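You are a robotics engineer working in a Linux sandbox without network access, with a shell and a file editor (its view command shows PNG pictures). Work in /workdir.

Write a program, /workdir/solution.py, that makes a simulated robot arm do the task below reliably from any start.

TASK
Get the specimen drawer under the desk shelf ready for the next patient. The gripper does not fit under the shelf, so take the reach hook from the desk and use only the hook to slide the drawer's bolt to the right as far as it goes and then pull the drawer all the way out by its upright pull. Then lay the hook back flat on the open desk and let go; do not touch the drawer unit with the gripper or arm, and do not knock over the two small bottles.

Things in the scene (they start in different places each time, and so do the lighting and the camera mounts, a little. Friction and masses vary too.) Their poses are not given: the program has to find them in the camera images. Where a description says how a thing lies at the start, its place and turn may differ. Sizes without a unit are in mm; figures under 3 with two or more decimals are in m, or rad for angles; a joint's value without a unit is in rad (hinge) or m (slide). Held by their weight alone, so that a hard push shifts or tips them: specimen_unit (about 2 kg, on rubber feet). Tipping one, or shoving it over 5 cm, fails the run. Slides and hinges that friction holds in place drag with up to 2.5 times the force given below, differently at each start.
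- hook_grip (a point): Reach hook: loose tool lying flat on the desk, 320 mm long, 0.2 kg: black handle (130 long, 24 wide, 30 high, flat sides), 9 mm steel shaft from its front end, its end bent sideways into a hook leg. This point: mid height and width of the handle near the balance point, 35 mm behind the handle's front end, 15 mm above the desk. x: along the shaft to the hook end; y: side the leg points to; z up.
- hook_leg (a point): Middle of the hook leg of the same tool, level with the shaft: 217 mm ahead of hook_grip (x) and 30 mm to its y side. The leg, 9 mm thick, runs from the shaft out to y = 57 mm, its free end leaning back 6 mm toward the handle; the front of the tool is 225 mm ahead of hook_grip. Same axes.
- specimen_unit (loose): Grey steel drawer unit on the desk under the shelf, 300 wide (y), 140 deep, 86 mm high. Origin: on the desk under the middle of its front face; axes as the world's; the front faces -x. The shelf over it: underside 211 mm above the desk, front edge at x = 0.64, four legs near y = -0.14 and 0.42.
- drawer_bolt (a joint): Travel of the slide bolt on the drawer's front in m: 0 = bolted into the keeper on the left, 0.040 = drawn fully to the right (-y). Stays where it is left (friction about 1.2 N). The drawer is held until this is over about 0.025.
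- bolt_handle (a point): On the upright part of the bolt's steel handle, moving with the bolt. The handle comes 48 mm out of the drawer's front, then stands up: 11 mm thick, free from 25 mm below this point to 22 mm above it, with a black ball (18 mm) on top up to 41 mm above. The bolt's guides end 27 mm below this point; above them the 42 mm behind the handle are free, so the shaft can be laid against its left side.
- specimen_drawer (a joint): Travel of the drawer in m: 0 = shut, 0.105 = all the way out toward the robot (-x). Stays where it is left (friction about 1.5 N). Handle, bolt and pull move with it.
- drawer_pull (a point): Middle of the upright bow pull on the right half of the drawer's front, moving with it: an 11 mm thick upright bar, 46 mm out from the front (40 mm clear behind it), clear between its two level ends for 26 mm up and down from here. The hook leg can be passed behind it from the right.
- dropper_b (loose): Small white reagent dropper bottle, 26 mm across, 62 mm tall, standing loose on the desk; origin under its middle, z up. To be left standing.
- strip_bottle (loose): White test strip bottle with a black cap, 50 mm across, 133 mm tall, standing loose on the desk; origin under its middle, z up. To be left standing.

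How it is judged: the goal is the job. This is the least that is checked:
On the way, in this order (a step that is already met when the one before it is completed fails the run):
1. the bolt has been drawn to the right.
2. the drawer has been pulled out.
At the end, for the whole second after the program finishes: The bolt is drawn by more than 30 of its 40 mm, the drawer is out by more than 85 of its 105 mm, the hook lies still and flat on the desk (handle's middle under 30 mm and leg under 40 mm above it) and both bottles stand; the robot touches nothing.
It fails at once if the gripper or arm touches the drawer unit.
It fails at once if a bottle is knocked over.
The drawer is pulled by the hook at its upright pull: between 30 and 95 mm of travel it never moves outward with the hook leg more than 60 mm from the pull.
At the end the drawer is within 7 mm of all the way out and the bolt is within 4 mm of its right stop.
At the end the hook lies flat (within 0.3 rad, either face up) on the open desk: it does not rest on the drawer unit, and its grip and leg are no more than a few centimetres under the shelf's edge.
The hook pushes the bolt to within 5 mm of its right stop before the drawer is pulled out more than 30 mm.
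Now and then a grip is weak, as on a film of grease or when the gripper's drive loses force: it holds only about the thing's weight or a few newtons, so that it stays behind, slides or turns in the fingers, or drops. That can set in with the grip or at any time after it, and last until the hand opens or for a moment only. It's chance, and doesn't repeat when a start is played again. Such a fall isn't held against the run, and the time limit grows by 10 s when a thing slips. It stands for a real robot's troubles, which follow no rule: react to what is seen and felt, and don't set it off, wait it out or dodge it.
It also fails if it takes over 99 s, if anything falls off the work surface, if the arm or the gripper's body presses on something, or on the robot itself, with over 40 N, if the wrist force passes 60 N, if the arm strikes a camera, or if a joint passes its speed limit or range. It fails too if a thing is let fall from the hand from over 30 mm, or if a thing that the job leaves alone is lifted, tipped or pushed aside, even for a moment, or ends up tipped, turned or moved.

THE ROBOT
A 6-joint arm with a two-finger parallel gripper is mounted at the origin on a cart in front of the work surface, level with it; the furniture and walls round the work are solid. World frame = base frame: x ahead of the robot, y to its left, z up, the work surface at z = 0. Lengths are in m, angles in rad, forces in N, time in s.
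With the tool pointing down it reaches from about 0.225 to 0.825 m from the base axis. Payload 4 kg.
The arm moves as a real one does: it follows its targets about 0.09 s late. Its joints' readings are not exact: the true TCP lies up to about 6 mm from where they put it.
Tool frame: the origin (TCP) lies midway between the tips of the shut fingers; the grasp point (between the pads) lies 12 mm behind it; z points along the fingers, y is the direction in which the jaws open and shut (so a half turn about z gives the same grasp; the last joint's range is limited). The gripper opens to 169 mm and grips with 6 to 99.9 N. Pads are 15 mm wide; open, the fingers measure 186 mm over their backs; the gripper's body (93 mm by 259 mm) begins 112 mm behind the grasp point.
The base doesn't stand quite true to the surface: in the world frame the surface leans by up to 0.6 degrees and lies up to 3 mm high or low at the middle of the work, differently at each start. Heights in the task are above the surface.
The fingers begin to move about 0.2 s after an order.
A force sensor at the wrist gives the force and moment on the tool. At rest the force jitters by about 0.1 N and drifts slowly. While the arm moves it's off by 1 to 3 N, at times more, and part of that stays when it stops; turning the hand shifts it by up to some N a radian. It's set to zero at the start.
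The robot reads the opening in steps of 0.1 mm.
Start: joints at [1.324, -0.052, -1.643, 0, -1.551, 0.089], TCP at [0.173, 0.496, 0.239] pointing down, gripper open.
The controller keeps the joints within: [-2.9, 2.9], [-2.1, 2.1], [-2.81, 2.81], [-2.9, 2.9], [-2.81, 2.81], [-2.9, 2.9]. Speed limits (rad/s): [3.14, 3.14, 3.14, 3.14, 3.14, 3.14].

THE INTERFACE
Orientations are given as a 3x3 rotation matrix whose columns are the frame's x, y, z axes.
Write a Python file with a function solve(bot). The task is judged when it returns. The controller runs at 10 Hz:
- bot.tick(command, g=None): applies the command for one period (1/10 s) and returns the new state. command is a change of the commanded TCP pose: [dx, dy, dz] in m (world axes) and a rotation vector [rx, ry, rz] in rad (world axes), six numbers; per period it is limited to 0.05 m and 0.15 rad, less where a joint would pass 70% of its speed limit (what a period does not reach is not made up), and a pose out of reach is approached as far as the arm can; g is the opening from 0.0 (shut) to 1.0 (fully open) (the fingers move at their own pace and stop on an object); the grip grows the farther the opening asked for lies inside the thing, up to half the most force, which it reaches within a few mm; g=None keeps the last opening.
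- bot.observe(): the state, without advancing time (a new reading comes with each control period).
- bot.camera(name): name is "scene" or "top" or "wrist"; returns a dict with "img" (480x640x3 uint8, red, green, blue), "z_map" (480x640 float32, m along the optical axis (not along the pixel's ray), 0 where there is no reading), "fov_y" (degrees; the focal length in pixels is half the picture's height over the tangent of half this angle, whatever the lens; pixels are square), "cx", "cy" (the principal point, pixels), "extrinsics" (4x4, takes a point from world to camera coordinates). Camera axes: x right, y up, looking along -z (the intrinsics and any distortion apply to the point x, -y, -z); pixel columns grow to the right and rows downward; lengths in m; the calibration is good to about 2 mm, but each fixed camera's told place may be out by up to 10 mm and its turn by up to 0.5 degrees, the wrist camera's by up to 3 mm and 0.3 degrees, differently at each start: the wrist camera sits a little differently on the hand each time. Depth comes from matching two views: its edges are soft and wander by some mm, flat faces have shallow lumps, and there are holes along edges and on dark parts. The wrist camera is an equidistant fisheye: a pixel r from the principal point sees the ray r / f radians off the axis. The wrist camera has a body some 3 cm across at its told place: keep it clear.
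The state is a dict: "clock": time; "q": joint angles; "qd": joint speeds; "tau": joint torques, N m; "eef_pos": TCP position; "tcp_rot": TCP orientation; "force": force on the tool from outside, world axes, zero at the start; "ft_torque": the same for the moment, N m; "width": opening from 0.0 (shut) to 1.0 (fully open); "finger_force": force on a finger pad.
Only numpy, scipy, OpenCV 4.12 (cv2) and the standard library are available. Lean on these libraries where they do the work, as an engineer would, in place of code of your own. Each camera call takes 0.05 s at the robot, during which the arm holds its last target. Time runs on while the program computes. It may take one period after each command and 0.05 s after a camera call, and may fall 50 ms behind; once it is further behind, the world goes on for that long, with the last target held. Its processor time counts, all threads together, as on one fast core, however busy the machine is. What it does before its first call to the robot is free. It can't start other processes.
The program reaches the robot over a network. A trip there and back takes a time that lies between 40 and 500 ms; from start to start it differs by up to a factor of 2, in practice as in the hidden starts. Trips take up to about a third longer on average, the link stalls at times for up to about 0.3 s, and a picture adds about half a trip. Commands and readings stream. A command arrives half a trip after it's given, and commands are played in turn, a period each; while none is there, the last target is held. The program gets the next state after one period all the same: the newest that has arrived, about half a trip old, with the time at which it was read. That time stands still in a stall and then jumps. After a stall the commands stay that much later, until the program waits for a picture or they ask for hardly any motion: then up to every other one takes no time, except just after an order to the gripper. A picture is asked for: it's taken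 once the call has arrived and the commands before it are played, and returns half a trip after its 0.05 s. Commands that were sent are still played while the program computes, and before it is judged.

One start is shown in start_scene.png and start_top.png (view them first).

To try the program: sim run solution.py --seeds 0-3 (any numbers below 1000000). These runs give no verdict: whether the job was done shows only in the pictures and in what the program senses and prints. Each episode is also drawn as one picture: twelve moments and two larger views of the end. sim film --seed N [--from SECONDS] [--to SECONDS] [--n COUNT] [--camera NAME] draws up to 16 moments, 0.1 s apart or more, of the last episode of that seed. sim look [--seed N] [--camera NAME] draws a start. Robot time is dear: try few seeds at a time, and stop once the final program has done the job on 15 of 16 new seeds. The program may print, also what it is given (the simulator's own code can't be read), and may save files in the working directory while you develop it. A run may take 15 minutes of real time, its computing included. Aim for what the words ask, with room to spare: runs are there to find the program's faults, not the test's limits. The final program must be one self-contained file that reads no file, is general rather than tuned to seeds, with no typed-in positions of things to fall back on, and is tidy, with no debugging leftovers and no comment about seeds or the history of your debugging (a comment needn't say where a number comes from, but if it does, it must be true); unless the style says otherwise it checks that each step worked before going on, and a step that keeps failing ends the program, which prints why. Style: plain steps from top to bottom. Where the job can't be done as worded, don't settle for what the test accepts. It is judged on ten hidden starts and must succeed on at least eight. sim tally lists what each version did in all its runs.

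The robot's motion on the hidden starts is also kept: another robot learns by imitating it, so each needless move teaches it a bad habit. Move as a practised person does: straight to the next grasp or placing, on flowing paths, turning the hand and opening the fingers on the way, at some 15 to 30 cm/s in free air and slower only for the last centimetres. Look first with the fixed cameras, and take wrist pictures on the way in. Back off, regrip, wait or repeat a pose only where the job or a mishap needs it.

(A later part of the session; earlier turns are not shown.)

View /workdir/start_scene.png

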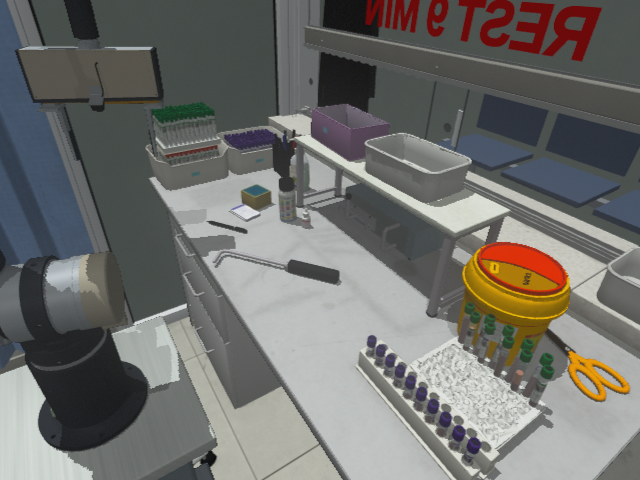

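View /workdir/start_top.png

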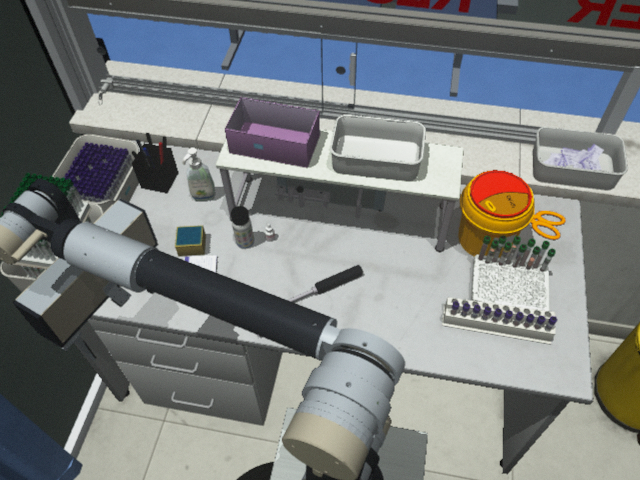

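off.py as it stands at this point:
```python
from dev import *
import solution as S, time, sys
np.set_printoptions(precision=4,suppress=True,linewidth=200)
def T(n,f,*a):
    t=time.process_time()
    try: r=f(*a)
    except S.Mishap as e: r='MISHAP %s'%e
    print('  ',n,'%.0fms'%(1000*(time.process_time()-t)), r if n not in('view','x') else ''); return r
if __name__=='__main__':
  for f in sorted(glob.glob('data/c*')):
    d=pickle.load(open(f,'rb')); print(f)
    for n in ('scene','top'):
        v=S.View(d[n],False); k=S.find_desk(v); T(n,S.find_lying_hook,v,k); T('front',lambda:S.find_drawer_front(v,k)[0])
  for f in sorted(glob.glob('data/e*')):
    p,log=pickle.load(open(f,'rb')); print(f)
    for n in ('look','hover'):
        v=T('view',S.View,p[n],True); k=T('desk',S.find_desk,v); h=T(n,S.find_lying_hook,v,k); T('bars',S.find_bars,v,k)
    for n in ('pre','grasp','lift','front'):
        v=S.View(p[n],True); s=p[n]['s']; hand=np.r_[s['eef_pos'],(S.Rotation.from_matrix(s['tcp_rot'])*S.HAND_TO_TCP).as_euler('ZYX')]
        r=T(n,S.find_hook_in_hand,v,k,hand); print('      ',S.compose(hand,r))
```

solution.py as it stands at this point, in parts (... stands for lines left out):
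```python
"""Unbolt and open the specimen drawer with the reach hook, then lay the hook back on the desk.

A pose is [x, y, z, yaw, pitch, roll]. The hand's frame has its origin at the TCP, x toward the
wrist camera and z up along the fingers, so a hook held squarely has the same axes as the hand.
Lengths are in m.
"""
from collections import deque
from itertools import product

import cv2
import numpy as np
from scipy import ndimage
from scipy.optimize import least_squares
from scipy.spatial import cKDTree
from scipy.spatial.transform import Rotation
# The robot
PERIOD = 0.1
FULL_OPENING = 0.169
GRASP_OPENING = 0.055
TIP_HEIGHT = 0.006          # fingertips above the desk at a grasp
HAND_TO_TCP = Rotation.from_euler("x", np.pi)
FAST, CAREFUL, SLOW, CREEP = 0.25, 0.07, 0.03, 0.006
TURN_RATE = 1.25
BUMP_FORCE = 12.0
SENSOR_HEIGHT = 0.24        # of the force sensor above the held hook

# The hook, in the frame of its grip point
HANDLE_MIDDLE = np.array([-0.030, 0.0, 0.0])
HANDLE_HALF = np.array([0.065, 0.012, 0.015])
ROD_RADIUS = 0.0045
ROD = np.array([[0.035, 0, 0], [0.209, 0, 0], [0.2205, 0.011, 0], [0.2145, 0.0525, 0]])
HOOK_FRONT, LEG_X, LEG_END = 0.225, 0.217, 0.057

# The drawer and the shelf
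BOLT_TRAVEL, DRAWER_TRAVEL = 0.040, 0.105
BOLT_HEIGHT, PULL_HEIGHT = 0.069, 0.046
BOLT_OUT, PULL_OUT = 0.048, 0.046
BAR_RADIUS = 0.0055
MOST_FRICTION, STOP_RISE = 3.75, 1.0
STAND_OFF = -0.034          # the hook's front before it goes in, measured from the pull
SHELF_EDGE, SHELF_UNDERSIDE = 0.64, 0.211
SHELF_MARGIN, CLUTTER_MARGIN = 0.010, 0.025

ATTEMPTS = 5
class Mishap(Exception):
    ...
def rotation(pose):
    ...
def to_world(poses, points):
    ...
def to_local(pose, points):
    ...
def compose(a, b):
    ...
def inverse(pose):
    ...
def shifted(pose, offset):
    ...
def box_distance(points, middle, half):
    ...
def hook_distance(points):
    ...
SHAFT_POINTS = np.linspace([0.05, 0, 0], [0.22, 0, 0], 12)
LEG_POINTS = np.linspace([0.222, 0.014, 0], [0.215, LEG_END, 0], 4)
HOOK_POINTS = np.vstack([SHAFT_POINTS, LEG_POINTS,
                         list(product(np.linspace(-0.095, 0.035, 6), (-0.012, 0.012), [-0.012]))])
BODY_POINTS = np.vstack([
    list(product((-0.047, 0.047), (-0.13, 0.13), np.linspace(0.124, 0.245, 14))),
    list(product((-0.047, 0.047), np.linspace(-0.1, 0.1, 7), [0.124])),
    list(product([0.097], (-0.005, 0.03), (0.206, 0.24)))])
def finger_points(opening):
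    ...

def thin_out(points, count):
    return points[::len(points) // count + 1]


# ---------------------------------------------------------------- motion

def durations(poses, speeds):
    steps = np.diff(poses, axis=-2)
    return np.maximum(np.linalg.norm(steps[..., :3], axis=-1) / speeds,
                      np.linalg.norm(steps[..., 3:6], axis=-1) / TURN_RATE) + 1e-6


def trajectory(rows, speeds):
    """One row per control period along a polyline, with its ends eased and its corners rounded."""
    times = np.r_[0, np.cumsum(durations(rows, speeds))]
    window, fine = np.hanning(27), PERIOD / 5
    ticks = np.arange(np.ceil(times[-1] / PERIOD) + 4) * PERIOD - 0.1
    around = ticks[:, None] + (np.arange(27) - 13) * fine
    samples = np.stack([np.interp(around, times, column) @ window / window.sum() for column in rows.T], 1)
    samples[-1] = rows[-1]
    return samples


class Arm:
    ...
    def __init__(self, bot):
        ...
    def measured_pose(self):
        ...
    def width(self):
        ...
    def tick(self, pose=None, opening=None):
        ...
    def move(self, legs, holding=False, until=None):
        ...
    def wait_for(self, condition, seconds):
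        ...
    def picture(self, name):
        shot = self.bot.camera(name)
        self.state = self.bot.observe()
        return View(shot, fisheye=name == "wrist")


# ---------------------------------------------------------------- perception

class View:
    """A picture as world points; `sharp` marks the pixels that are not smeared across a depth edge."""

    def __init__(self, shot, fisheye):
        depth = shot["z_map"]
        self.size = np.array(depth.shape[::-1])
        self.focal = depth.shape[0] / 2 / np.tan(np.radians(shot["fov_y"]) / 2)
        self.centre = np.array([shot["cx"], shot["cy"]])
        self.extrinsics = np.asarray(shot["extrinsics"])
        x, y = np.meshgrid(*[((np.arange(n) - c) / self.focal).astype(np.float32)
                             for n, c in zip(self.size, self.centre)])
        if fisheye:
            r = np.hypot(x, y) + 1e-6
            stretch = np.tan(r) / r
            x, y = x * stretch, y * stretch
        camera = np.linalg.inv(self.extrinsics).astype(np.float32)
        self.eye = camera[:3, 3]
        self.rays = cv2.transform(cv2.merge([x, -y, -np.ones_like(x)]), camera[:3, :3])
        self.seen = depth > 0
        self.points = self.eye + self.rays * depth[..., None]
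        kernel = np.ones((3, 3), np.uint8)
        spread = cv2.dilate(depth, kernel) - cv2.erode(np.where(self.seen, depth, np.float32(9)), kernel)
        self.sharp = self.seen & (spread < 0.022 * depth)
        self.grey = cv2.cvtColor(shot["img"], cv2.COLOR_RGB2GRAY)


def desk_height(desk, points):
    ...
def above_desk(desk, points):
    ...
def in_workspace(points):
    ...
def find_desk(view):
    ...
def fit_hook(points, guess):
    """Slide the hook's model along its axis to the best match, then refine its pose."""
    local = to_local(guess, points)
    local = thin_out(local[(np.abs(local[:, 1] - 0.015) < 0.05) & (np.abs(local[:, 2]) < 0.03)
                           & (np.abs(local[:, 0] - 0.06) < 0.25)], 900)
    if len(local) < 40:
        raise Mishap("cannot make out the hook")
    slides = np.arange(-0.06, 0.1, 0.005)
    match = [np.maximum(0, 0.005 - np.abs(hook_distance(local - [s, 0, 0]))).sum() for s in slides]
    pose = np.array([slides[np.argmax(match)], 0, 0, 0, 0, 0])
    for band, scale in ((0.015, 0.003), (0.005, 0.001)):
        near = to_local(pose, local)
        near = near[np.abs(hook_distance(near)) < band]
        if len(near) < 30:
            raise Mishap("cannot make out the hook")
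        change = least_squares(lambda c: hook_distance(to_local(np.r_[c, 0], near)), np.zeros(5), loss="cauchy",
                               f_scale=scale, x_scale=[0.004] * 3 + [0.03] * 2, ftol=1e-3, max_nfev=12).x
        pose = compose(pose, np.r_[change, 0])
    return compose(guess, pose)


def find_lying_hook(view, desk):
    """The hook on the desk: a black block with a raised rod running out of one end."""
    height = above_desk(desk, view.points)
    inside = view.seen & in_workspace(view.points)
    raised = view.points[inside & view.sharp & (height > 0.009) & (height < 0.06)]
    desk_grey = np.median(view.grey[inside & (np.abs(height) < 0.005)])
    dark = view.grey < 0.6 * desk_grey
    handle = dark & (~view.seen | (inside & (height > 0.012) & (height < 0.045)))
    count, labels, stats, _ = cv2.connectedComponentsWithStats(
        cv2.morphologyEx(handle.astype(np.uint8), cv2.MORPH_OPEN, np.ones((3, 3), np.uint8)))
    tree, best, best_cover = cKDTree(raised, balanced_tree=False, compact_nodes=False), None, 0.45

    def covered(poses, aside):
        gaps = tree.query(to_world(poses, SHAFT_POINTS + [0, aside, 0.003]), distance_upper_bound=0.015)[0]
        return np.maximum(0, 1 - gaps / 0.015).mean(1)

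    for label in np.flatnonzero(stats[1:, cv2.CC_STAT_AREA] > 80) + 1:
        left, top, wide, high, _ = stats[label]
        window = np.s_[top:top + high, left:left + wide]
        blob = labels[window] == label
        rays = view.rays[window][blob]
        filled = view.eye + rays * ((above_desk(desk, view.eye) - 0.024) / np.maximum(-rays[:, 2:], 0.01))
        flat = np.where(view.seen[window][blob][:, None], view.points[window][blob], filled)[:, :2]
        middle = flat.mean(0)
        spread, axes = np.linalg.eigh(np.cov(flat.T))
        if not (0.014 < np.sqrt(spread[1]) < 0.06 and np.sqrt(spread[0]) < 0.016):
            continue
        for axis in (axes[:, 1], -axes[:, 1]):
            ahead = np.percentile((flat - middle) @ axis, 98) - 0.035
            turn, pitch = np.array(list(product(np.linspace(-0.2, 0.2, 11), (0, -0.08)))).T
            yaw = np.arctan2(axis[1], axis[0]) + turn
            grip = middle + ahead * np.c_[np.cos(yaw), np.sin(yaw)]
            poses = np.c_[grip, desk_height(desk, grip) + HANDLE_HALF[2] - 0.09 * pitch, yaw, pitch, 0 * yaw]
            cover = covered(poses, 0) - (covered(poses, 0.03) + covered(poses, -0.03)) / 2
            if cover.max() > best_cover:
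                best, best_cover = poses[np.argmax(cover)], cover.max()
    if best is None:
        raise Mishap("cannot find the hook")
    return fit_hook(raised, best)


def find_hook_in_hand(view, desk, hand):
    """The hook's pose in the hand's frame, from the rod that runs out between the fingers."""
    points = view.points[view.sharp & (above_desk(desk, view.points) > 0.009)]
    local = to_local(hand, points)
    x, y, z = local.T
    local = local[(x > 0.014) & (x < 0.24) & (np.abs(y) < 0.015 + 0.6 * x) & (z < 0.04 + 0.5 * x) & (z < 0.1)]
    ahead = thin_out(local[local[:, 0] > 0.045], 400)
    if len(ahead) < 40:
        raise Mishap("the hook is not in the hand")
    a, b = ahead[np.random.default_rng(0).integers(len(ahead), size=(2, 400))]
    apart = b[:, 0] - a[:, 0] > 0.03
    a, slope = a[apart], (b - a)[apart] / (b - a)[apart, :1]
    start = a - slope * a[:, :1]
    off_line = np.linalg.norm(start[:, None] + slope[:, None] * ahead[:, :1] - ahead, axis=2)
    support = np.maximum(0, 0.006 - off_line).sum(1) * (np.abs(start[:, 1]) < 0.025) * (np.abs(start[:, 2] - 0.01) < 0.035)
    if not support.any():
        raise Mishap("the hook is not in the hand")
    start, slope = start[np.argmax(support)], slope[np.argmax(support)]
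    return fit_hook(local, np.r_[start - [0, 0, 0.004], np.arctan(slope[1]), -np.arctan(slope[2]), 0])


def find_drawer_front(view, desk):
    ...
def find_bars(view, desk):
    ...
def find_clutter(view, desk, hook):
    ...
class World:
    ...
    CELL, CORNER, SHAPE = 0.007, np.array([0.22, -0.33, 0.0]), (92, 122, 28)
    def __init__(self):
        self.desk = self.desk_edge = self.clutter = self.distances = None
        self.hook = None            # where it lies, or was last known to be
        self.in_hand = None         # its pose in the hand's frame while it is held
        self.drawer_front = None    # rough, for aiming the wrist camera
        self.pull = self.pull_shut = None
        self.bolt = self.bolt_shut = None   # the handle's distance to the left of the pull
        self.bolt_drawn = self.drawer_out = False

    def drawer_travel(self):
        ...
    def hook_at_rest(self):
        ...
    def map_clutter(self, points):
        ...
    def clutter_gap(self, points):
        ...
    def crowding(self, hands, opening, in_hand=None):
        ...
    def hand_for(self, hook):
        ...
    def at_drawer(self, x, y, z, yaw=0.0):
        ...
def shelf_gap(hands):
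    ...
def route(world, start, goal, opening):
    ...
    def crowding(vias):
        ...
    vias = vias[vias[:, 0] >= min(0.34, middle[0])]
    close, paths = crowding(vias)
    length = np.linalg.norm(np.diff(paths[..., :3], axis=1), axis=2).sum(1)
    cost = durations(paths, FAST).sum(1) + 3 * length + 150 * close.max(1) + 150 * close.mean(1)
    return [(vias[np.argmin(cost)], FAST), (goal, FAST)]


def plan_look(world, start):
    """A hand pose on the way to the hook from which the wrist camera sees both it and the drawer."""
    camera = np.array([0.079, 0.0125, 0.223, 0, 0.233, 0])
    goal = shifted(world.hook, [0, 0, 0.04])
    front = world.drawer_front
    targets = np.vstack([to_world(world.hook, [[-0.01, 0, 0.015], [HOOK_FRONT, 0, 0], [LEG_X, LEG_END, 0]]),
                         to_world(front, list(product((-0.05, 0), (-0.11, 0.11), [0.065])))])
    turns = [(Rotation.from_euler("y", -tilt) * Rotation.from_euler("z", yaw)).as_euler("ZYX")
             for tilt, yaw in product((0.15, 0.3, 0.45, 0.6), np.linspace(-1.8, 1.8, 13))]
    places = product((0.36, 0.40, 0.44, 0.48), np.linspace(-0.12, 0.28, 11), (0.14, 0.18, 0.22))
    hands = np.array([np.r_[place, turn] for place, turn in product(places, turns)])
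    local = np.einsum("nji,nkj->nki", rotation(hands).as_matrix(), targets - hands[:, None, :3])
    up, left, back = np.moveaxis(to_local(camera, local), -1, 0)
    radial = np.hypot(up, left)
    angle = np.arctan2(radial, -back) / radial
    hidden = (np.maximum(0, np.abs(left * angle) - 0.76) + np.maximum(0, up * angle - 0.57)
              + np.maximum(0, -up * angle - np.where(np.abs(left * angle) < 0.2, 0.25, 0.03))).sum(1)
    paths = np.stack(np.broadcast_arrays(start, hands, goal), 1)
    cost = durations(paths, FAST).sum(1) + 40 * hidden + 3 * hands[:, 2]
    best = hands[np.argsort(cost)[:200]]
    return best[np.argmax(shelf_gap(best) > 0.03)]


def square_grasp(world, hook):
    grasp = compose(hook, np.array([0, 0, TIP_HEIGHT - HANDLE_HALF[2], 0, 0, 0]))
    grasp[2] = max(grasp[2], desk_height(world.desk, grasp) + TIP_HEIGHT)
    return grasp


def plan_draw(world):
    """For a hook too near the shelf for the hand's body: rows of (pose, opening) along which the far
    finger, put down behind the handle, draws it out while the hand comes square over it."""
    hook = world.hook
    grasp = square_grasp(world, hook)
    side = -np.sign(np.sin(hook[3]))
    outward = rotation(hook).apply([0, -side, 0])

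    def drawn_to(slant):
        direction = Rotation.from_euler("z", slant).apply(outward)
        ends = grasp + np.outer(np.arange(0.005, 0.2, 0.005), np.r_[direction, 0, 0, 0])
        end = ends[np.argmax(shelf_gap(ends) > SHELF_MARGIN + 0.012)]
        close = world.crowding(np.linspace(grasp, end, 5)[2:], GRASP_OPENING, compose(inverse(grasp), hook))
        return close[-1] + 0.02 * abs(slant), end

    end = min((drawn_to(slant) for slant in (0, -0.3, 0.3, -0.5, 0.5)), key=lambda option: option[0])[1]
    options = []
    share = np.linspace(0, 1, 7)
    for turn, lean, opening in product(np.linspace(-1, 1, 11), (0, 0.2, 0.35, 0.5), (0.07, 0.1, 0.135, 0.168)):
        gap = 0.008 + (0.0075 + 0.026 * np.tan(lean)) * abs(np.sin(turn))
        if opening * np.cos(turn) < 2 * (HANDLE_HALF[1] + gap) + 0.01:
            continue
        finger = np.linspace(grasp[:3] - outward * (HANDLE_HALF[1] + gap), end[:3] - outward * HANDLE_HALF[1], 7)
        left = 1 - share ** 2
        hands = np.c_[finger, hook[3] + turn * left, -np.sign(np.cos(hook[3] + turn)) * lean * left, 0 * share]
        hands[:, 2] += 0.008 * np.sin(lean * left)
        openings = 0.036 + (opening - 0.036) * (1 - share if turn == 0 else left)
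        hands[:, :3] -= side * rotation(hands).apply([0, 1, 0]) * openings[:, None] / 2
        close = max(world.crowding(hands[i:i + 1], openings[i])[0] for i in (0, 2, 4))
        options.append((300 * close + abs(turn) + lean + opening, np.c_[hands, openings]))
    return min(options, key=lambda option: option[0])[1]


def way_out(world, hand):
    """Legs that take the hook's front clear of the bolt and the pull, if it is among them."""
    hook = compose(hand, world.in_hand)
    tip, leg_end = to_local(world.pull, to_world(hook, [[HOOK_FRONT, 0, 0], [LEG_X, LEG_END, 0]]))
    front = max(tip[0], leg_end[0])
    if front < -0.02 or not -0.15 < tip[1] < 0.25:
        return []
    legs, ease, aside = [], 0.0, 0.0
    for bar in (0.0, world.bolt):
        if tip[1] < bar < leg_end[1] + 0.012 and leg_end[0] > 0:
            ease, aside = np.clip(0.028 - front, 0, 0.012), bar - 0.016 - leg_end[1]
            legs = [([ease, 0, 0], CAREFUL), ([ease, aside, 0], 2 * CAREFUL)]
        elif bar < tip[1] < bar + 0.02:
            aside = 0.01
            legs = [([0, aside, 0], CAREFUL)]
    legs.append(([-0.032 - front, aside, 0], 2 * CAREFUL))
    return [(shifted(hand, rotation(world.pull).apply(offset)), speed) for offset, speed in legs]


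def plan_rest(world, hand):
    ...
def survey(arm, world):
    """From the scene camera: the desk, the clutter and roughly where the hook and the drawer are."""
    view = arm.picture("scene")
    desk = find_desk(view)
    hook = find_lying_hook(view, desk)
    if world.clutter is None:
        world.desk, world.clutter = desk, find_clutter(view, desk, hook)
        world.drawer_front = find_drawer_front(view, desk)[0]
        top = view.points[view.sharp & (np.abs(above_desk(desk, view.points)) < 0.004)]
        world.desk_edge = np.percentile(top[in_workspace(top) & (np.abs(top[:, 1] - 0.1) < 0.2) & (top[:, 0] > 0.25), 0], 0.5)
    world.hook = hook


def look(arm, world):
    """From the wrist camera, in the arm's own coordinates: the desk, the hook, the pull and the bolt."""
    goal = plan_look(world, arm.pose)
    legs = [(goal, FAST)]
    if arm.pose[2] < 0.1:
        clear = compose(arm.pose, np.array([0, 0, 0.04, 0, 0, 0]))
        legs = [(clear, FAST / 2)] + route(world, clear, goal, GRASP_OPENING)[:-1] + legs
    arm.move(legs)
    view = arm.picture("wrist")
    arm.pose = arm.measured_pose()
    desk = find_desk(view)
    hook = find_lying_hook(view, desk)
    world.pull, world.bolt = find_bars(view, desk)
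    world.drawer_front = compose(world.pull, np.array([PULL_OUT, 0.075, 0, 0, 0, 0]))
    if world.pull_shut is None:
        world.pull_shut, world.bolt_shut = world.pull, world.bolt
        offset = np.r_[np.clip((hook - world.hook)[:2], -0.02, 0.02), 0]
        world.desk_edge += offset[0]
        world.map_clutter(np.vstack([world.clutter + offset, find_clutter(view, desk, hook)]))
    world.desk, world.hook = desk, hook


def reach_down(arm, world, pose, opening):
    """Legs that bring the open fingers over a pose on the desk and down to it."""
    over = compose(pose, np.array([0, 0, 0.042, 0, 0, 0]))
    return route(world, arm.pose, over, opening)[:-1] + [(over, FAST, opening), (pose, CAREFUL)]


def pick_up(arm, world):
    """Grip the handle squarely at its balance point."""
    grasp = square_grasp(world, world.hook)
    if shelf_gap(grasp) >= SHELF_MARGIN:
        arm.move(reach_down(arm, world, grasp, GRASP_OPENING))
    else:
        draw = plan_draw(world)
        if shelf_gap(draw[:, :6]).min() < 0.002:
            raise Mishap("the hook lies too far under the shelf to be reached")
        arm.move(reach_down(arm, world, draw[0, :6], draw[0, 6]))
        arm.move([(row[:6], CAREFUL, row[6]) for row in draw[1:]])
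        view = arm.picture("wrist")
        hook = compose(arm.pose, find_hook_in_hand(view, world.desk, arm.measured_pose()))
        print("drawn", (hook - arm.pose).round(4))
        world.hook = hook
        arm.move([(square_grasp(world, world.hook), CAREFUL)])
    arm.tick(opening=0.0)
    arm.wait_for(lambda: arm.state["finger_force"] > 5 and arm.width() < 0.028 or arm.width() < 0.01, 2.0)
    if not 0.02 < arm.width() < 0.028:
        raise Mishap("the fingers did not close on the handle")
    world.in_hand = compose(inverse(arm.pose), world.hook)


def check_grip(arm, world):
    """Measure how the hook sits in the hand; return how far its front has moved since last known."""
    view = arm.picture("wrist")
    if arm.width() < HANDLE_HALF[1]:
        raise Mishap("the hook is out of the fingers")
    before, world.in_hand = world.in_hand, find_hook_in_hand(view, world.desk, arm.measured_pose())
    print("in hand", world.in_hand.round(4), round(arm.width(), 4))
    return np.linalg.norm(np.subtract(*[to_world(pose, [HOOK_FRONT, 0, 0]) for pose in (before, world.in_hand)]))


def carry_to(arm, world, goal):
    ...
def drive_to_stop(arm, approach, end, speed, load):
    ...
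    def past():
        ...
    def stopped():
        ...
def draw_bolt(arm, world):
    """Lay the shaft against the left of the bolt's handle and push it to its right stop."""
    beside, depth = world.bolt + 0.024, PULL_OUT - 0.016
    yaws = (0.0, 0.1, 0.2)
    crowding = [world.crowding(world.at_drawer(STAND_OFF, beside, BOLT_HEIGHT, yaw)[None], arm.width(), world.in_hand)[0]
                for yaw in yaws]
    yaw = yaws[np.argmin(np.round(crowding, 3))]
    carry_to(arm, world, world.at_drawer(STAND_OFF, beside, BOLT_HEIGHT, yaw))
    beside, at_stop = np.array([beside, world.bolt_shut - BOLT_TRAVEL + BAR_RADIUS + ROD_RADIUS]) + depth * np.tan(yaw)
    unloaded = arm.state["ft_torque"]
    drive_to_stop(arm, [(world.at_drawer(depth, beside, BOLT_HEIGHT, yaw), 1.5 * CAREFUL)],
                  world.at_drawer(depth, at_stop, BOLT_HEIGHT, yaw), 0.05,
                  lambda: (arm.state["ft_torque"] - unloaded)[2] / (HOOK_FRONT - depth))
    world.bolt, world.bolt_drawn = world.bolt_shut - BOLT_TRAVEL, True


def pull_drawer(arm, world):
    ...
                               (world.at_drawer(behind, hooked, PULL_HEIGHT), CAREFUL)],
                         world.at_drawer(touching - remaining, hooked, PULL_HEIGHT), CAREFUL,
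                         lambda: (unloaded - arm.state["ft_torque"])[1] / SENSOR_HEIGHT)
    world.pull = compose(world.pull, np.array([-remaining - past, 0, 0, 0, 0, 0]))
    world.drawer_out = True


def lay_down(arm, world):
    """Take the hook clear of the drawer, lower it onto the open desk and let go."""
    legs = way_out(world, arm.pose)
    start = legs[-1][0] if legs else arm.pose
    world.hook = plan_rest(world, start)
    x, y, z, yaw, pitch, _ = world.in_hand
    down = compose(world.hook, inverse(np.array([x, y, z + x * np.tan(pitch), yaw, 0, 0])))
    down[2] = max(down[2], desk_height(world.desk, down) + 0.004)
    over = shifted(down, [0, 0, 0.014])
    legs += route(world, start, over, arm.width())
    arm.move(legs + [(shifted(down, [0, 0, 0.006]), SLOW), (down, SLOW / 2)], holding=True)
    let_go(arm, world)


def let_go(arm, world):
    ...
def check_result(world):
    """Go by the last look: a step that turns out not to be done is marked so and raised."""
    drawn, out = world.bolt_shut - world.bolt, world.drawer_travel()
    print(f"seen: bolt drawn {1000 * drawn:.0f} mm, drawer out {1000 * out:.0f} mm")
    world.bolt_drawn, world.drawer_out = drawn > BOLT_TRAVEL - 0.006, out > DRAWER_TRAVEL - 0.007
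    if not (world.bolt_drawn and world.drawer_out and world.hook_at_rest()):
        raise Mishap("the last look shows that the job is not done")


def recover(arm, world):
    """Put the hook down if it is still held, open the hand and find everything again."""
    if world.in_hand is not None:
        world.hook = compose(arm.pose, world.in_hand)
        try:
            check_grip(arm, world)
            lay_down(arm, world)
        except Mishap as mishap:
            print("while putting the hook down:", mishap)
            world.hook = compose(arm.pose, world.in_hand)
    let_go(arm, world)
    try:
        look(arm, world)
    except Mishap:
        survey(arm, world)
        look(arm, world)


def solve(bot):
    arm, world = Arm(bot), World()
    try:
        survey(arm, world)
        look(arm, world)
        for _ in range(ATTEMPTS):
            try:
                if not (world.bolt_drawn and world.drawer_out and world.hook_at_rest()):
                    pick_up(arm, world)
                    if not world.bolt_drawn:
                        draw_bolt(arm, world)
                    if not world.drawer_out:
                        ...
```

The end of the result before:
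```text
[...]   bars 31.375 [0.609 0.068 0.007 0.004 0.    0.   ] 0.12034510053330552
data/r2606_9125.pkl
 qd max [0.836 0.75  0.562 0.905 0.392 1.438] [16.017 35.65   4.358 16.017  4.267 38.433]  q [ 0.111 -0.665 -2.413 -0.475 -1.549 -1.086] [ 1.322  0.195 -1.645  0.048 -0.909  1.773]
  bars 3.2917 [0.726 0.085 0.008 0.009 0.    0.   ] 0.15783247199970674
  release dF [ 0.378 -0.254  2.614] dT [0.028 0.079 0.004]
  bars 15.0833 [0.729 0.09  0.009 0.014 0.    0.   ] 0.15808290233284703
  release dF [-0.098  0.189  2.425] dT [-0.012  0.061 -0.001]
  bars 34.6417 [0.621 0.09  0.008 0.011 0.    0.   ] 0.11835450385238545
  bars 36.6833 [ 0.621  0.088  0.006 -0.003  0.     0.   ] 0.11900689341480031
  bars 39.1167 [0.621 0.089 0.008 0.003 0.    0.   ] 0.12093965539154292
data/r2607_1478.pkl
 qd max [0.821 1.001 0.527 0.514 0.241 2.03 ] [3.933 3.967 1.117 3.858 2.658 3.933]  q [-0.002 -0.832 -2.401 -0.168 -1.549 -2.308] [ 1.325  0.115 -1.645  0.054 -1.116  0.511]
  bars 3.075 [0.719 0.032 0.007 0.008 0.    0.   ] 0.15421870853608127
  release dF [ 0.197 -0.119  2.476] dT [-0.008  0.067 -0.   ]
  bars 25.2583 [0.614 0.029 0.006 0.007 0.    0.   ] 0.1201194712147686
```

```bash
cd /workdir; python3 - <<'E'
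s=open('solution.py').read()
def rep(a,b,n=1):
    global s
    assert s.count(a)>=1,a
    s=s.replace(a,b)
def between(a,b,new):
    global s
    i=s.index(a); j=s.index(b,i); s=s[:i]+new+s[j:]
rep("TURN_RATE = 1.25\nBUMP_FORCE = 12.0\n","TURN_RATE = 1.25\nLAST_JOINT_RANGE = 2.75\nWRIST_HEIGHT = 0.40         # of the wrist joints above the TCP\nBUMP_FORCE = 15.0\n")
rep("HOOK_FRONT, LEG_X","BALANCE = -0.024\nHOOK_FRONT, LEG_X")
rep("BOLT_OUT, PULL_OUT = 0.048, 0.046\n","PULL_OUT = 0.046\nBOLT_AT_STOP = 0.120        # from the pull to the bolt's handle when it is fully drawn\n")
between("def durations","def trajectory",'''def last_joint(hands):
    """Roughly the last joint's angle: the wrist's bearing from the base less the hand's yaw."""
    wrist = to_world(hands[..., :6].reshape(-1, 6), [[0, 0, WRIST_HEIGHT]])[:, 0]
    return np.arctan2(wrist[:, 1], wrist[:, 0]).reshape(hands.shape[:-1]) - hands[..., 3]


def durations(hands, speeds):
    steps = np.diff(hands, axis=-2)
    return np.max([np.linalg.norm(steps[..., :3], axis=-1) / speeds,
                   np.linalg.norm(steps[..., 3:6], axis=-1) / TURN_RATE,
                   np.abs(np.diff(last_joint(hands))) / (1.2 * TURN_RATE)], axis=0) + 1e-6


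''')
between("def find_lying_hook","def find_hook_in_hand",'''def find_handles(view, desk):
    """Middle, long axis and half length of each raised black block that could be the hook's handle."""
    height = above_desk(desk, view.points)
    inside = view.seen & in_workspace(view.points)
    dark = view.grey < 0.6 * np.median(view.grey[inside & (np.abs(height) < 0.005)])
    mask = dark & (~view.seen | (inside & (height > 0.012) & (height < 0.05)))
    _, labels, stats, _ = cv2.connectedComponentsWithStats(
        cv2.morphologyEx(mask.astype(np.uint8), cv2.MORPH_OPEN, np.ones((3, 3), np.uint8)))
    for label in np.flatnonzero(stats[1:, cv2.CC_STAT_AREA] > 80) + 1:
        left, top, wide, high, _ = stats[label]
        window = np.s_[top:top + high, left:left + wide]
        blob = labels[window] == label
        rays = view.rays[window][blob]
        in_holes = view.eye + rays * ((above_desk(desk, view.eye) - 0.024) / np.maximum(-rays[:, 2:], 0.01))
        flat = np.where(view.seen[window][blob][:, None], view.points[window][blob], in_holes)[:, :2]
        variances, axes = np.linalg.eigh(np.cov(flat.T))
        if 0.014 ** 2 < variances[1] < 0.06 ** 2 and variances[0] < 0.016 ** 2:
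            yield flat.mean(0), axes[:, 1], np.ptp(np.percentile(flat @ axes[:, 1], (2, 98))) / 2


def find_lying_hook(view, desk, expected=None):
    """The hook on the desk: a black block with a raised rod running out of one end."""
    height = above_desk(desk, view.points)
    raised = view.points[view.sharp & in_workspace(view.points) & (height > 0.009) & (height < 0.06)]
    tree = cKDTree(raised, balanced_tree=False, compact_nodes=False)

    def cover(poses, points, reach):
        gaps = tree.query(to_world(poses, points), distance_upper_bound=reach)[0]
        return np.maximum(0, 1 - gaps / reach).mean(-1)

    def rod_score(poses):
        on, left, right = (cover(poses, SHAFT_POINTS + [0, y, 0.003], 0.015) for y in (0, 0.03, -0.03))
        return on - (left + right) / 2

    guesses = [] if expected is None else [expected]
    turn, pitch = np.array(list(product(np.linspace(-0.2, 0.2, 11), (0, -0.08)))).T
    for middle, axis, half_length in find_handles(view, desk):
        for way in (axis, -axis):
            yaw = np.arctan2(way[1], way[0]) + turn
            grip = middle + (half_length - ROD[0, 0]) * np.c_[np.cos(yaw), np.sin(yaw)]
            poses = np.c_[grip, desk_height(desk, grip) + HANDLE_HALF[2] - 0.09 * pitch, yaw, pitch, 0 * yaw]
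            guesses.append(poses[np.argmax(rod_score(poses))])
    handle_top = np.linspace([-0.04, 0, HANDLE_HALF[2]], [0.03, 0, HANDLE_HALF[2]], 8)
    for guess in sorted(guesses, key=rod_score, reverse=True)[:4]:
        hook = fit_hook(raised, guess)
        if hook is None:
            continue
        print("   cover", np.round([rod_score(hook), cover(hook, handle_top, 0.008), cover(hook, LEG_POINTS + [0, 0, 0.003], 0.012)], 2))
        if (rod_score(hook) > 0.5 and cover(hook, handle_top, 0.008) > 0.15
                and (not view.close_up or cover(hook, LEG_POINTS + [0, 0, 0.003], 0.012) > 0.3)):
            return hook
    raise Mishap("cannot find the hook")


''')
rep('''        raise Mishap("cannot make out the hook")\n    slides''','''        return None\n    slides''')
rep('''            raise Mishap("cannot make out the hook")''','''            return None''')
rep('then refine its pose."""','then refine its pose; None if nothing is there."""')
rep('''    return fit_hook(local, np.r_[start - [0, 0, 0.004], np.arctan(slope[1]), -np.arctan(slope[2]), 0])''','''    start = start - [0, 0, 0.004] - BALANCE * slope
    hook = fit_hook(local, np.r_[start, np.arctan(slope[1]), -np.arctan(slope[2]), 0])
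    if hook is None:
        raise Mishap("the hook is not in the hand")
    return hook''')
rep("np.abs(y) < 0.015 + 0.6 * x","np.abs(y) < 0.025 + 0.8 * x")
rep("(np.abs(start[:, 1]) < 0.025)","(np.abs(start[:, 1]) < 0.03)")
rep("ahead = thin_out(local[local[:, 0] > 0.045], 400)","ahead = thin_out(local[local[:, 0] > 0.07], 400)")
rep('''        self.size = np.array(depth.shape[::-1])
        self.focal = depth.shape[0] / 2 / np.tan(np.radians(shot["fov_y"]) / 2)
        self.centre = np.array([shot["cx"], shot["cy"]])
        self.extrinsics = np.asarray(shot["extrinsics"])
        x, y = np.meshgrid(*[((np.arange(n) - c) / self.focal).astype(np.float32)
                             for n, c in zip(self.size, self.centre)])
        if fisheye:
''','''        rows, columns = depth.shape
        focal = rows / 2 / np.tan(np.radians(shot["fov_y"]) / 2)
        x, y = np.meshgrid(np.float32((np.arange(columns) - shot["cx"]) / focal),
                           np.float32((np.arange(rows) - shot["cy"]) / focal))
        self.from_wrist = from_wrist
        if from_wrist:      # an equidistant fisheye
''')
rep("np.linalg.inv(self.extrinsics)",'np.linalg.inv(shot["extrinsics"])')
rep("shot, fisheye):","shot, from_wrist):"); rep("fisheye=name","from_wrist=name"); rep("view.close_up","view.from_wrist")
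rep('''        self.bolt = self.bolt_shut = None   # the handle's distance to the left of the pull''','''        self.bolt = None            # its handle's distance to the left of the pull''')
rep("world.pull_shut, world.bolt_shut = world.pull, world.bolt","world.pull_shut = world.pull")
rep("world.bolt_shut - BOLT_TRAVEL","BOLT_AT_STOP")
rep("drawn, out = world.bolt_shut - world.bolt,","drawn, out = BOLT_TRAVEL + BOLT_AT_STOP - world.bolt,")
rep("    hook = find_lying_hook(view, desk)\n    world.pull, world.bolt","    hook = find_lying_hook(view, desk, world.hook)\n    world.pull, world.bolt")
rep("(HOOK_FRONT - depth))","(HOOK_FRONT - BALANCE - depth))")
rep("np.array([0, 0, TIP_HEIGHT - HANDLE_HALF[2], 0, 0, 0])","np.array([BALANCE, 0, TIP_HEIGHT - HANDLE_HALF[2], 0, 0, 0])")
rep("down[2] = max(down[2],","down[2] = max(down[2] + 0.0012,")
# look planning
between("def plan_look","def square_grasp",'''def plan_look(world, start, opening, then=None):
    """A hand pose on the way from `start` to `then` in which the wrist camera sees the hook and the drawer."""
    camera = np.array([0.079, 0.0125, 0.223, 0, 0.233, 0])
    targets = np.vstack([to_world(world.hook, [[-0.02, 0, 0.015], [HOOK_FRONT, 0, 0], [LEG_X, LEG_END, 0]]),
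                         to_world(world.drawer_front, list(product((-0.05, 0), (-0.11, 0.11), [0.065])))])
    tilt, yaw = np.array(list(product((0.15, 0.3, 0.45, 0.6), np.linspace(-1.8, 1.8, 13)))).T
    turns = Rotation.from_euler("zy", np.c_[yaw, -tilt])
    places = np.array(list(product((0.36, 0.40, 0.44, 0.48), np.linspace(-0.16, 0.28, 12), (0.14, 0.19, 0.24))))
    hands = np.concatenate(np.broadcast_arrays(places[:, None], turns.as_euler("ZYX")), -1).reshape(-1, 6)
    local = ((targets - places[:, None])[:, None] @ turns.as_matrix()).reshape(len(hands), -1, 3)
    up, left, back = np.moveaxis(to_local(camera, local), -1, 0)
    radial = np.hypot(up, left)
    up, left = np.array([up, left]) * np.arctan2(radial, -back) / radial
    lowest = np.where(np.abs(left) < 0.2, -0.25, -0.03) if opening > 0.15 else -0.06
    hidden = (np.maximum(0, np.abs(left) - 0.76) + np.maximum(0, up - 0.57) + np.maximum(0, lowest - up)).sum(1)
    order = np.argsort(hidden, kind="stable")[:max(300, np.sum(hidden == 0))]
    hands, hidden = hands[order], hidden[order]
    paths = np.stack(np.broadcast_arrays(start, hands, hands if then is None else then), 1)
    best = hands[np.argsort(durations(paths, FAST).sum(1) + 25 * hidden + 3 * hands[:, 2])[:100]]
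    return best[np.argmax(shelf_gap(best) > 0.03)]


''')
rep('''def look(arm, world):''','''def look(arm, world, to_grasp=True):''')
rep("goal = plan_look(world, arm.pose)","goal = plan_look(world, arm.pose, arm.opening, shifted(world.hook, [0, 0, 0.04]) if to_grasp else None)")
rep('''                    lay_down(arm, world)
                    look(arm, world)''','''                    lay_down(arm, world)
                    look(arm, world, to_grasp=False)''')
between("    options = []\n    share","def way_out",'''    options = []
    share = np.linspace(0, 1, 7)
    left = 1 - share ** 2
    for turn, lean, opening in product(np.linspace(-1, 1, 11), (0, 0.2, 0.35, 0.5), (0.07, 0.1, 0.135, 0.168)):
        gap = 0.008 + (0.0075 + 0.026 * np.tan(lean)) * abs(np.sin(turn))
        if opening * np.cos(turn) < 2 * (HANDLE_HALF[1] + gap) + 0.01:
            continue
        finger = np.linspace(grasp[:3] - outward * (HANDLE_HALF[1] + gap), end[:3] - outward * HANDLE_HALF[1], 7)
        hands = np.c_[finger, hook[3] + turn * left, -np.sign(np.cos(hook[3] + turn)) * lean * left, 0 * share]
        hands[:, 2] += 0.008 * np.sin(lean * left)
        openings = GRASP_OPENING + (opening - GRASP_OPENING) * left
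        hands[:, :3] -= side * rotation(hands).apply([0, 1, 0]) * openings[:, None] / 2
        options.append((abs(turn) + lean + opening, np.c_[hands, openings]))
    best, least = None, np.inf
    for effort, rows in sorted(options, key=lambda option: option[0]):
        if effort < least and np.abs(last_joint(rows)).max() < LAST_JOINT_RANGE - 0.1:
            cost = effort + 300 * max(world.crowding(row[None, :6], row[6])[0] for row in rows[:5:2])
            if cost < least:
                best, least = rows, cost
    if best is None or shelf_gap(best[:, :6]).min() < 0.002:
        raise Mishap("the hook lies too far under the shelf to be reached")
    return best


''')
between("def pick_up","def check_grip",'''def draw_out(arm, world):
    """Draw the hook away from the shelf with one finger and see how it lies then."""
    rows = plan_draw(world)
    arm.move(reach_down(arm, world, rows[0, :6], rows[0, 6]))
    lengths = np.linalg.norm(np.diff(rows[:, :3], axis=0), axis=1) + 1e-4
    seconds = np.maximum(lengths / (1.5 * CAREFUL), np.abs(np.diff(rows[:, 6])) / FINGER_SPEED)
    arm.move([(row[:6], speed, row[6]) for row, speed in zip(rows[1:], lengths / seconds)])
    arm.wait_for(lambda: arm.width() < GRASP_OPENING + 0.025, 1.0)
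    view = arm.picture("wrist")
    hook = find_hook_in_hand(view, world.desk, arm.measured_pose())
    print("drawn", hook.round(4), rows[0].round(3), (rows[-1] - rows[0]).round(3), arm.width())
    world.hook = compose(arm.pose, hook)


def pick_up(arm, world):
    """Grip the handle squarely at its balance point."""
    for _ in range(3):
        grasp = square_grasp(world, world.hook)
        if shelf_gap(grasp) >= SHELF_MARGIN:
            break
        draw_out(arm, world)
    else:
        raise Mishap("the hook is still too near the shelf")
    if abs(last_joint(grasp)) > LAST_JOINT_RANGE:
        raise Mishap("the hook points at the robot, and the wrist cannot turn that far")
    arm.move(reach_down(arm, world, grasp, GRASP_OPENING))
    arm.tick(opening=0.0)
    arm.wait_for(lambda: arm.state["finger_force"] > 5 and arm.width() < 0.028 or arm.width() < 0.01, 2.0)
    if not 0.02 < arm.width() < 0.028:
        raise Mishap("the fingers did not close on the handle")
    world.in_hand = compose(inverse(arm.pose), world.hook)


''')
rep('''    over = compose(pose, np.array([0, 0, 0.042, 0, 0, 0]))
''','''    if np.linalg.norm((pose - arm.pose)[:3]) < 0.035 and abs(pose[3] - arm.pose[3]) < 0.7 and opening <= arm.opening + 1e-4:
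        return [(pose, CAREFUL)]
    over = compose(pose, np.array([0, 0, 0.042, 0, 0, 0]))
    if above_desk(world.desk, arm.pose) < 0.04:
        return [(shifted(arm.pose, [0, 0, 0.042]), 2 * CAREFUL), (over, FAST, opening), (pose, CAREFUL)]
''')
rep("TURN_RATE = 1.25\n","TURN_RATE = 1.25\nFINGER_SPEED = 0.2\n")
between("def recover","def solve",'''def recover(arm, world):
    """Put the hook down if it is still held, open the hand and find everything again."""
    lost = True
    if world.in_hand is not None:
        try:
            check_grip(arm, world)
            lay_down(arm, world)
            lost = False
        except Mishap as mishap:
            print("could not put the hook down:", mishap)
            world.hook = compose(arm.pose, world.in_hand)
            world.hook[2] = desk_height(world.desk, world.hook) + HANDLE_HALF[2]
    let_go(arm, world)
    for last_try in (False, True):
        if lost or last_try:
            with suppress(Mishap):
                survey(arm, world)
        try:
            return look(arm, world)
        except Mishap:
            if last_try:
                raise


''')
rep("from itertools","from contextlib import suppress\nfrom itertools")
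open('solution.py','w').write(s)
E
cat > off2.py <<'E'
from off import *
for f in sys.argv[1:]:
    print(f)
    for r in pickle.load(open(f,'rb')):
        if r[0]=='c' and ('look' in r[1] or 'survey' in r[1]):
            v=S.View(r[3],r[2]=='wrist'); k=S.find_desk(v); T('%s %.1f'%(r[2],r[4]['clock']),S.find_lying_hook,v,k)
E
export OMP_NUM_THREADS=1 OPENBLAS_NUM_THREADS=1; python3 off.py | grep -v front.*ms.*0.7 | head -50; python3 off2.py data/r*
```

```text
data/c0_874.pkl
   cover [0.76 0.75 0.7 ]
   scene 89ms [0.4949 0.1007 0.0109 1.0642 0.0058 0.    ]
   cover [0.65 0.51 0.45]
   top 126ms [ 0.483   0.1119  0.0091  1.0393 -0.0083  0.    ]
data/c1_872.pkl
   cover [0.81 0.73 0.71]
   scene 80ms [ 0.4214  0.0405  0.0112  0.3721 -0.0018  0.    ]
   cover [0.49 0.76 0.53]
   cover [0.43 0.08 0.  ]
   cover [0.28 0.57 0.  ]
   top 184ms MISHAP cannot find the hook
data/c2_876.pkl
   cover [0.61 0.69 0.42]
   scene 81ms [ 0.4609  0.0596  0.0078  0.8654 -0.012   0.    ]
   cover [0.48 0.71 0.4 ]
   cover [0.36 0.23 0.42]
   cover [0.49 0.36 0.03]
   cover [0.43 0.01 0.11]
   top 185ms MISHAP cannot find the hook
data/c3_870.pkl
   cover [0.66 0.73 0.81]
   scene 66ms [ 0.4418  0.0412  0.0198  1.1638 -0.0051 -0.    ]
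   cover [0.3 0.  0. ]
   cover [0.32 0.16 0.23]
   cover [0.5  0.02 0.28]
   cover [0.47 0.71 0.68]
   top 191ms MISHAP cannot find the hook
data/c4_909.pkl
   cover [0.63 0.68 0.79]
   scene 106ms [ 0.5169  0.0328  0.0187  2.1157 -0.0015  0.    ]
   cover [0.67 0.56 0.15]
   top 124ms [ 0.754   0.1747  0.0132 -1.5528 -0.0536 -0.0024]
data/c5_912.pkl
   cover [0.71 0.64 0.49]
   scene 104ms [ 0.5124  0.1054  0.0115  2.1732 -0.0148 -0.    ]
   cover [0.64 0.73 0.  ]
   top 139ms [ 0.5211  0.0951 -0.0058  2.1457 -0.0382  0.0001]
data/e1286.pkl
   view 16ms 
   desk 5ms [0.0037 0.0048 0.0078]
   cover [0.85 0.91 0.86]
   look 54ms [ 0.4415  0.0396  0.0241  1.1858 -0.0039  0.    ]
   bars 8ms (array([0.7195, 0.1073, 0.011 , 0.0102, 0.    , 0.    ]), np.float64(0.1520635676585323))
   view 11ms 
   desk 4ms [0.0039 0.006  0.006 ]
   cover [0.87 0.93 0.  ]
   cover [0.   0.92 0.  ]
   hover 99ms MISHAP cannot find the hook
   bars 6ms MISHAP cannot see the drawer
data/r2539_4808.pkl
   cover [0.81 0.73 0.71]
   scene 0.3 86ms [ 0.4214  0.0405  0.0112  0.3721 -0.0018  0.    ]
   cover [0.85 0.89 0.82]
   wrist 2.8 64ms [ 0.4278  0.0325  0.0154  0.3829 -0.0102 -0.    ]
   cover [0.85 0.9  0.86]
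   wrist 26.0 70ms [ 0.3717  0.0032  0.0151  0.9075 -0.0109 -0.    ]
data/r2604_9270.pkl
   cover [0.7  0.82 0.8 ]
   scene 0.3 64ms [ 0.6     0.1347  0.0188 -1.8656  0.0151  0.    ]
   cover [0.87 0.9  0.87]
   wrist 3.3 54ms [ 0.6     0.1347  0.0219 -1.8553  0.001  -0.    ]
   cover [0.76 0.   0.15]
   cover [0.29 0.62 0.6 ]
   cover [0.63 0.3  0.  ]
   cover [0.19 0.07 0.  ]
   wrist 10.3 144ms MISHAP cannot find the hook
   cover [0.66 0.9  0.  ]
   cover [0.32 0.76 0.  ]
   wrist 15.9 71ms MISHAP cannot find the hook
data/r2605_9171.pkl
   cover [0.75 0.59 0.83]
   scene 0.3 51ms [ 0.5814 -0.106   0.0242  1.842   0.0159 -0.    ]
   cover [0.87 0.86 0.91]
   wrist 3.2 45ms [ 0.5857 -0.0906  0.0227  1.8605  0.009  -0.    ]
   cover [0.76 0.84 0.91]
   wrist 10.9 51ms [ 0.5349 -0.114   0.0232  2.7281  0.0177 -0.    ]
   cover [0.88 0.9  0.89]
   wrist 31.4 50ms [ 0.3707 -0.0099  0.0201  0.9101  0.0043  0.    ]
data/r2606_9125.pkl
   cover [0.82 0.81 0.84]
   scene 0.3 67ms [ 0.5313  0.0397  0.0087 -1.4394  0.0152 -0.    ]
   cover [0.83 0.91 0.74]
   wrist 3.3 46ms [ 0.5317  0.0321  0.0203 -1.4407  0.0024 -0.    ]
   cover [0.86 0.93 0.83]
   wrist 15.1 49ms [ 0.4065  0.2342  0.02    0.3309 -0.0147 -0.    ]
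   cover [0.4  0.11 0.  ]
   cover [0.27 0.03 0.  ]
   cover [0.23 0.18 0.  ]
   cover [0. 0. 0.]
   wrist 34.6 157ms MISHAP cannot find the hook
   cover [0.   0.19 0.  ]
   cover [0.02 0.15 0.  ]
   cover [0.03 0.79 0.  ]
   cover [0.11 0.35 0.  ]
   wrist 36.7 152ms MISHAP cannot find the hook
   cover [0.81 0.7  0.73]
   scene 37.1 65ms [ 0.3791  0.02    0.0081  0.7481  0.0104 -0.    ]
   cover [0.85 0.92 0.87]
   wrist 39.1 50ms [ 0.3818  0.0136  0.0175  0.7569 -0.0173  0.    ]
data/r2607_1478.pkl
   cover [0.63 0.68 0.79]
   scene 0.3 82ms [ 0.5169  0.0328  0.0187  2.1157 -0.0015  0.    ]
   cover [0.86 0.9  0.85]
   wrist 3.1 43ms [0.5254 0.0341 0.0211 2.1454 0.0054 0.    ]
   cover [0.85 0.8  0.8 ]
   wrist 25.3 46ms [ 0.39   -0.0411  0.021   0.6071  0.0037  0.    ]
```

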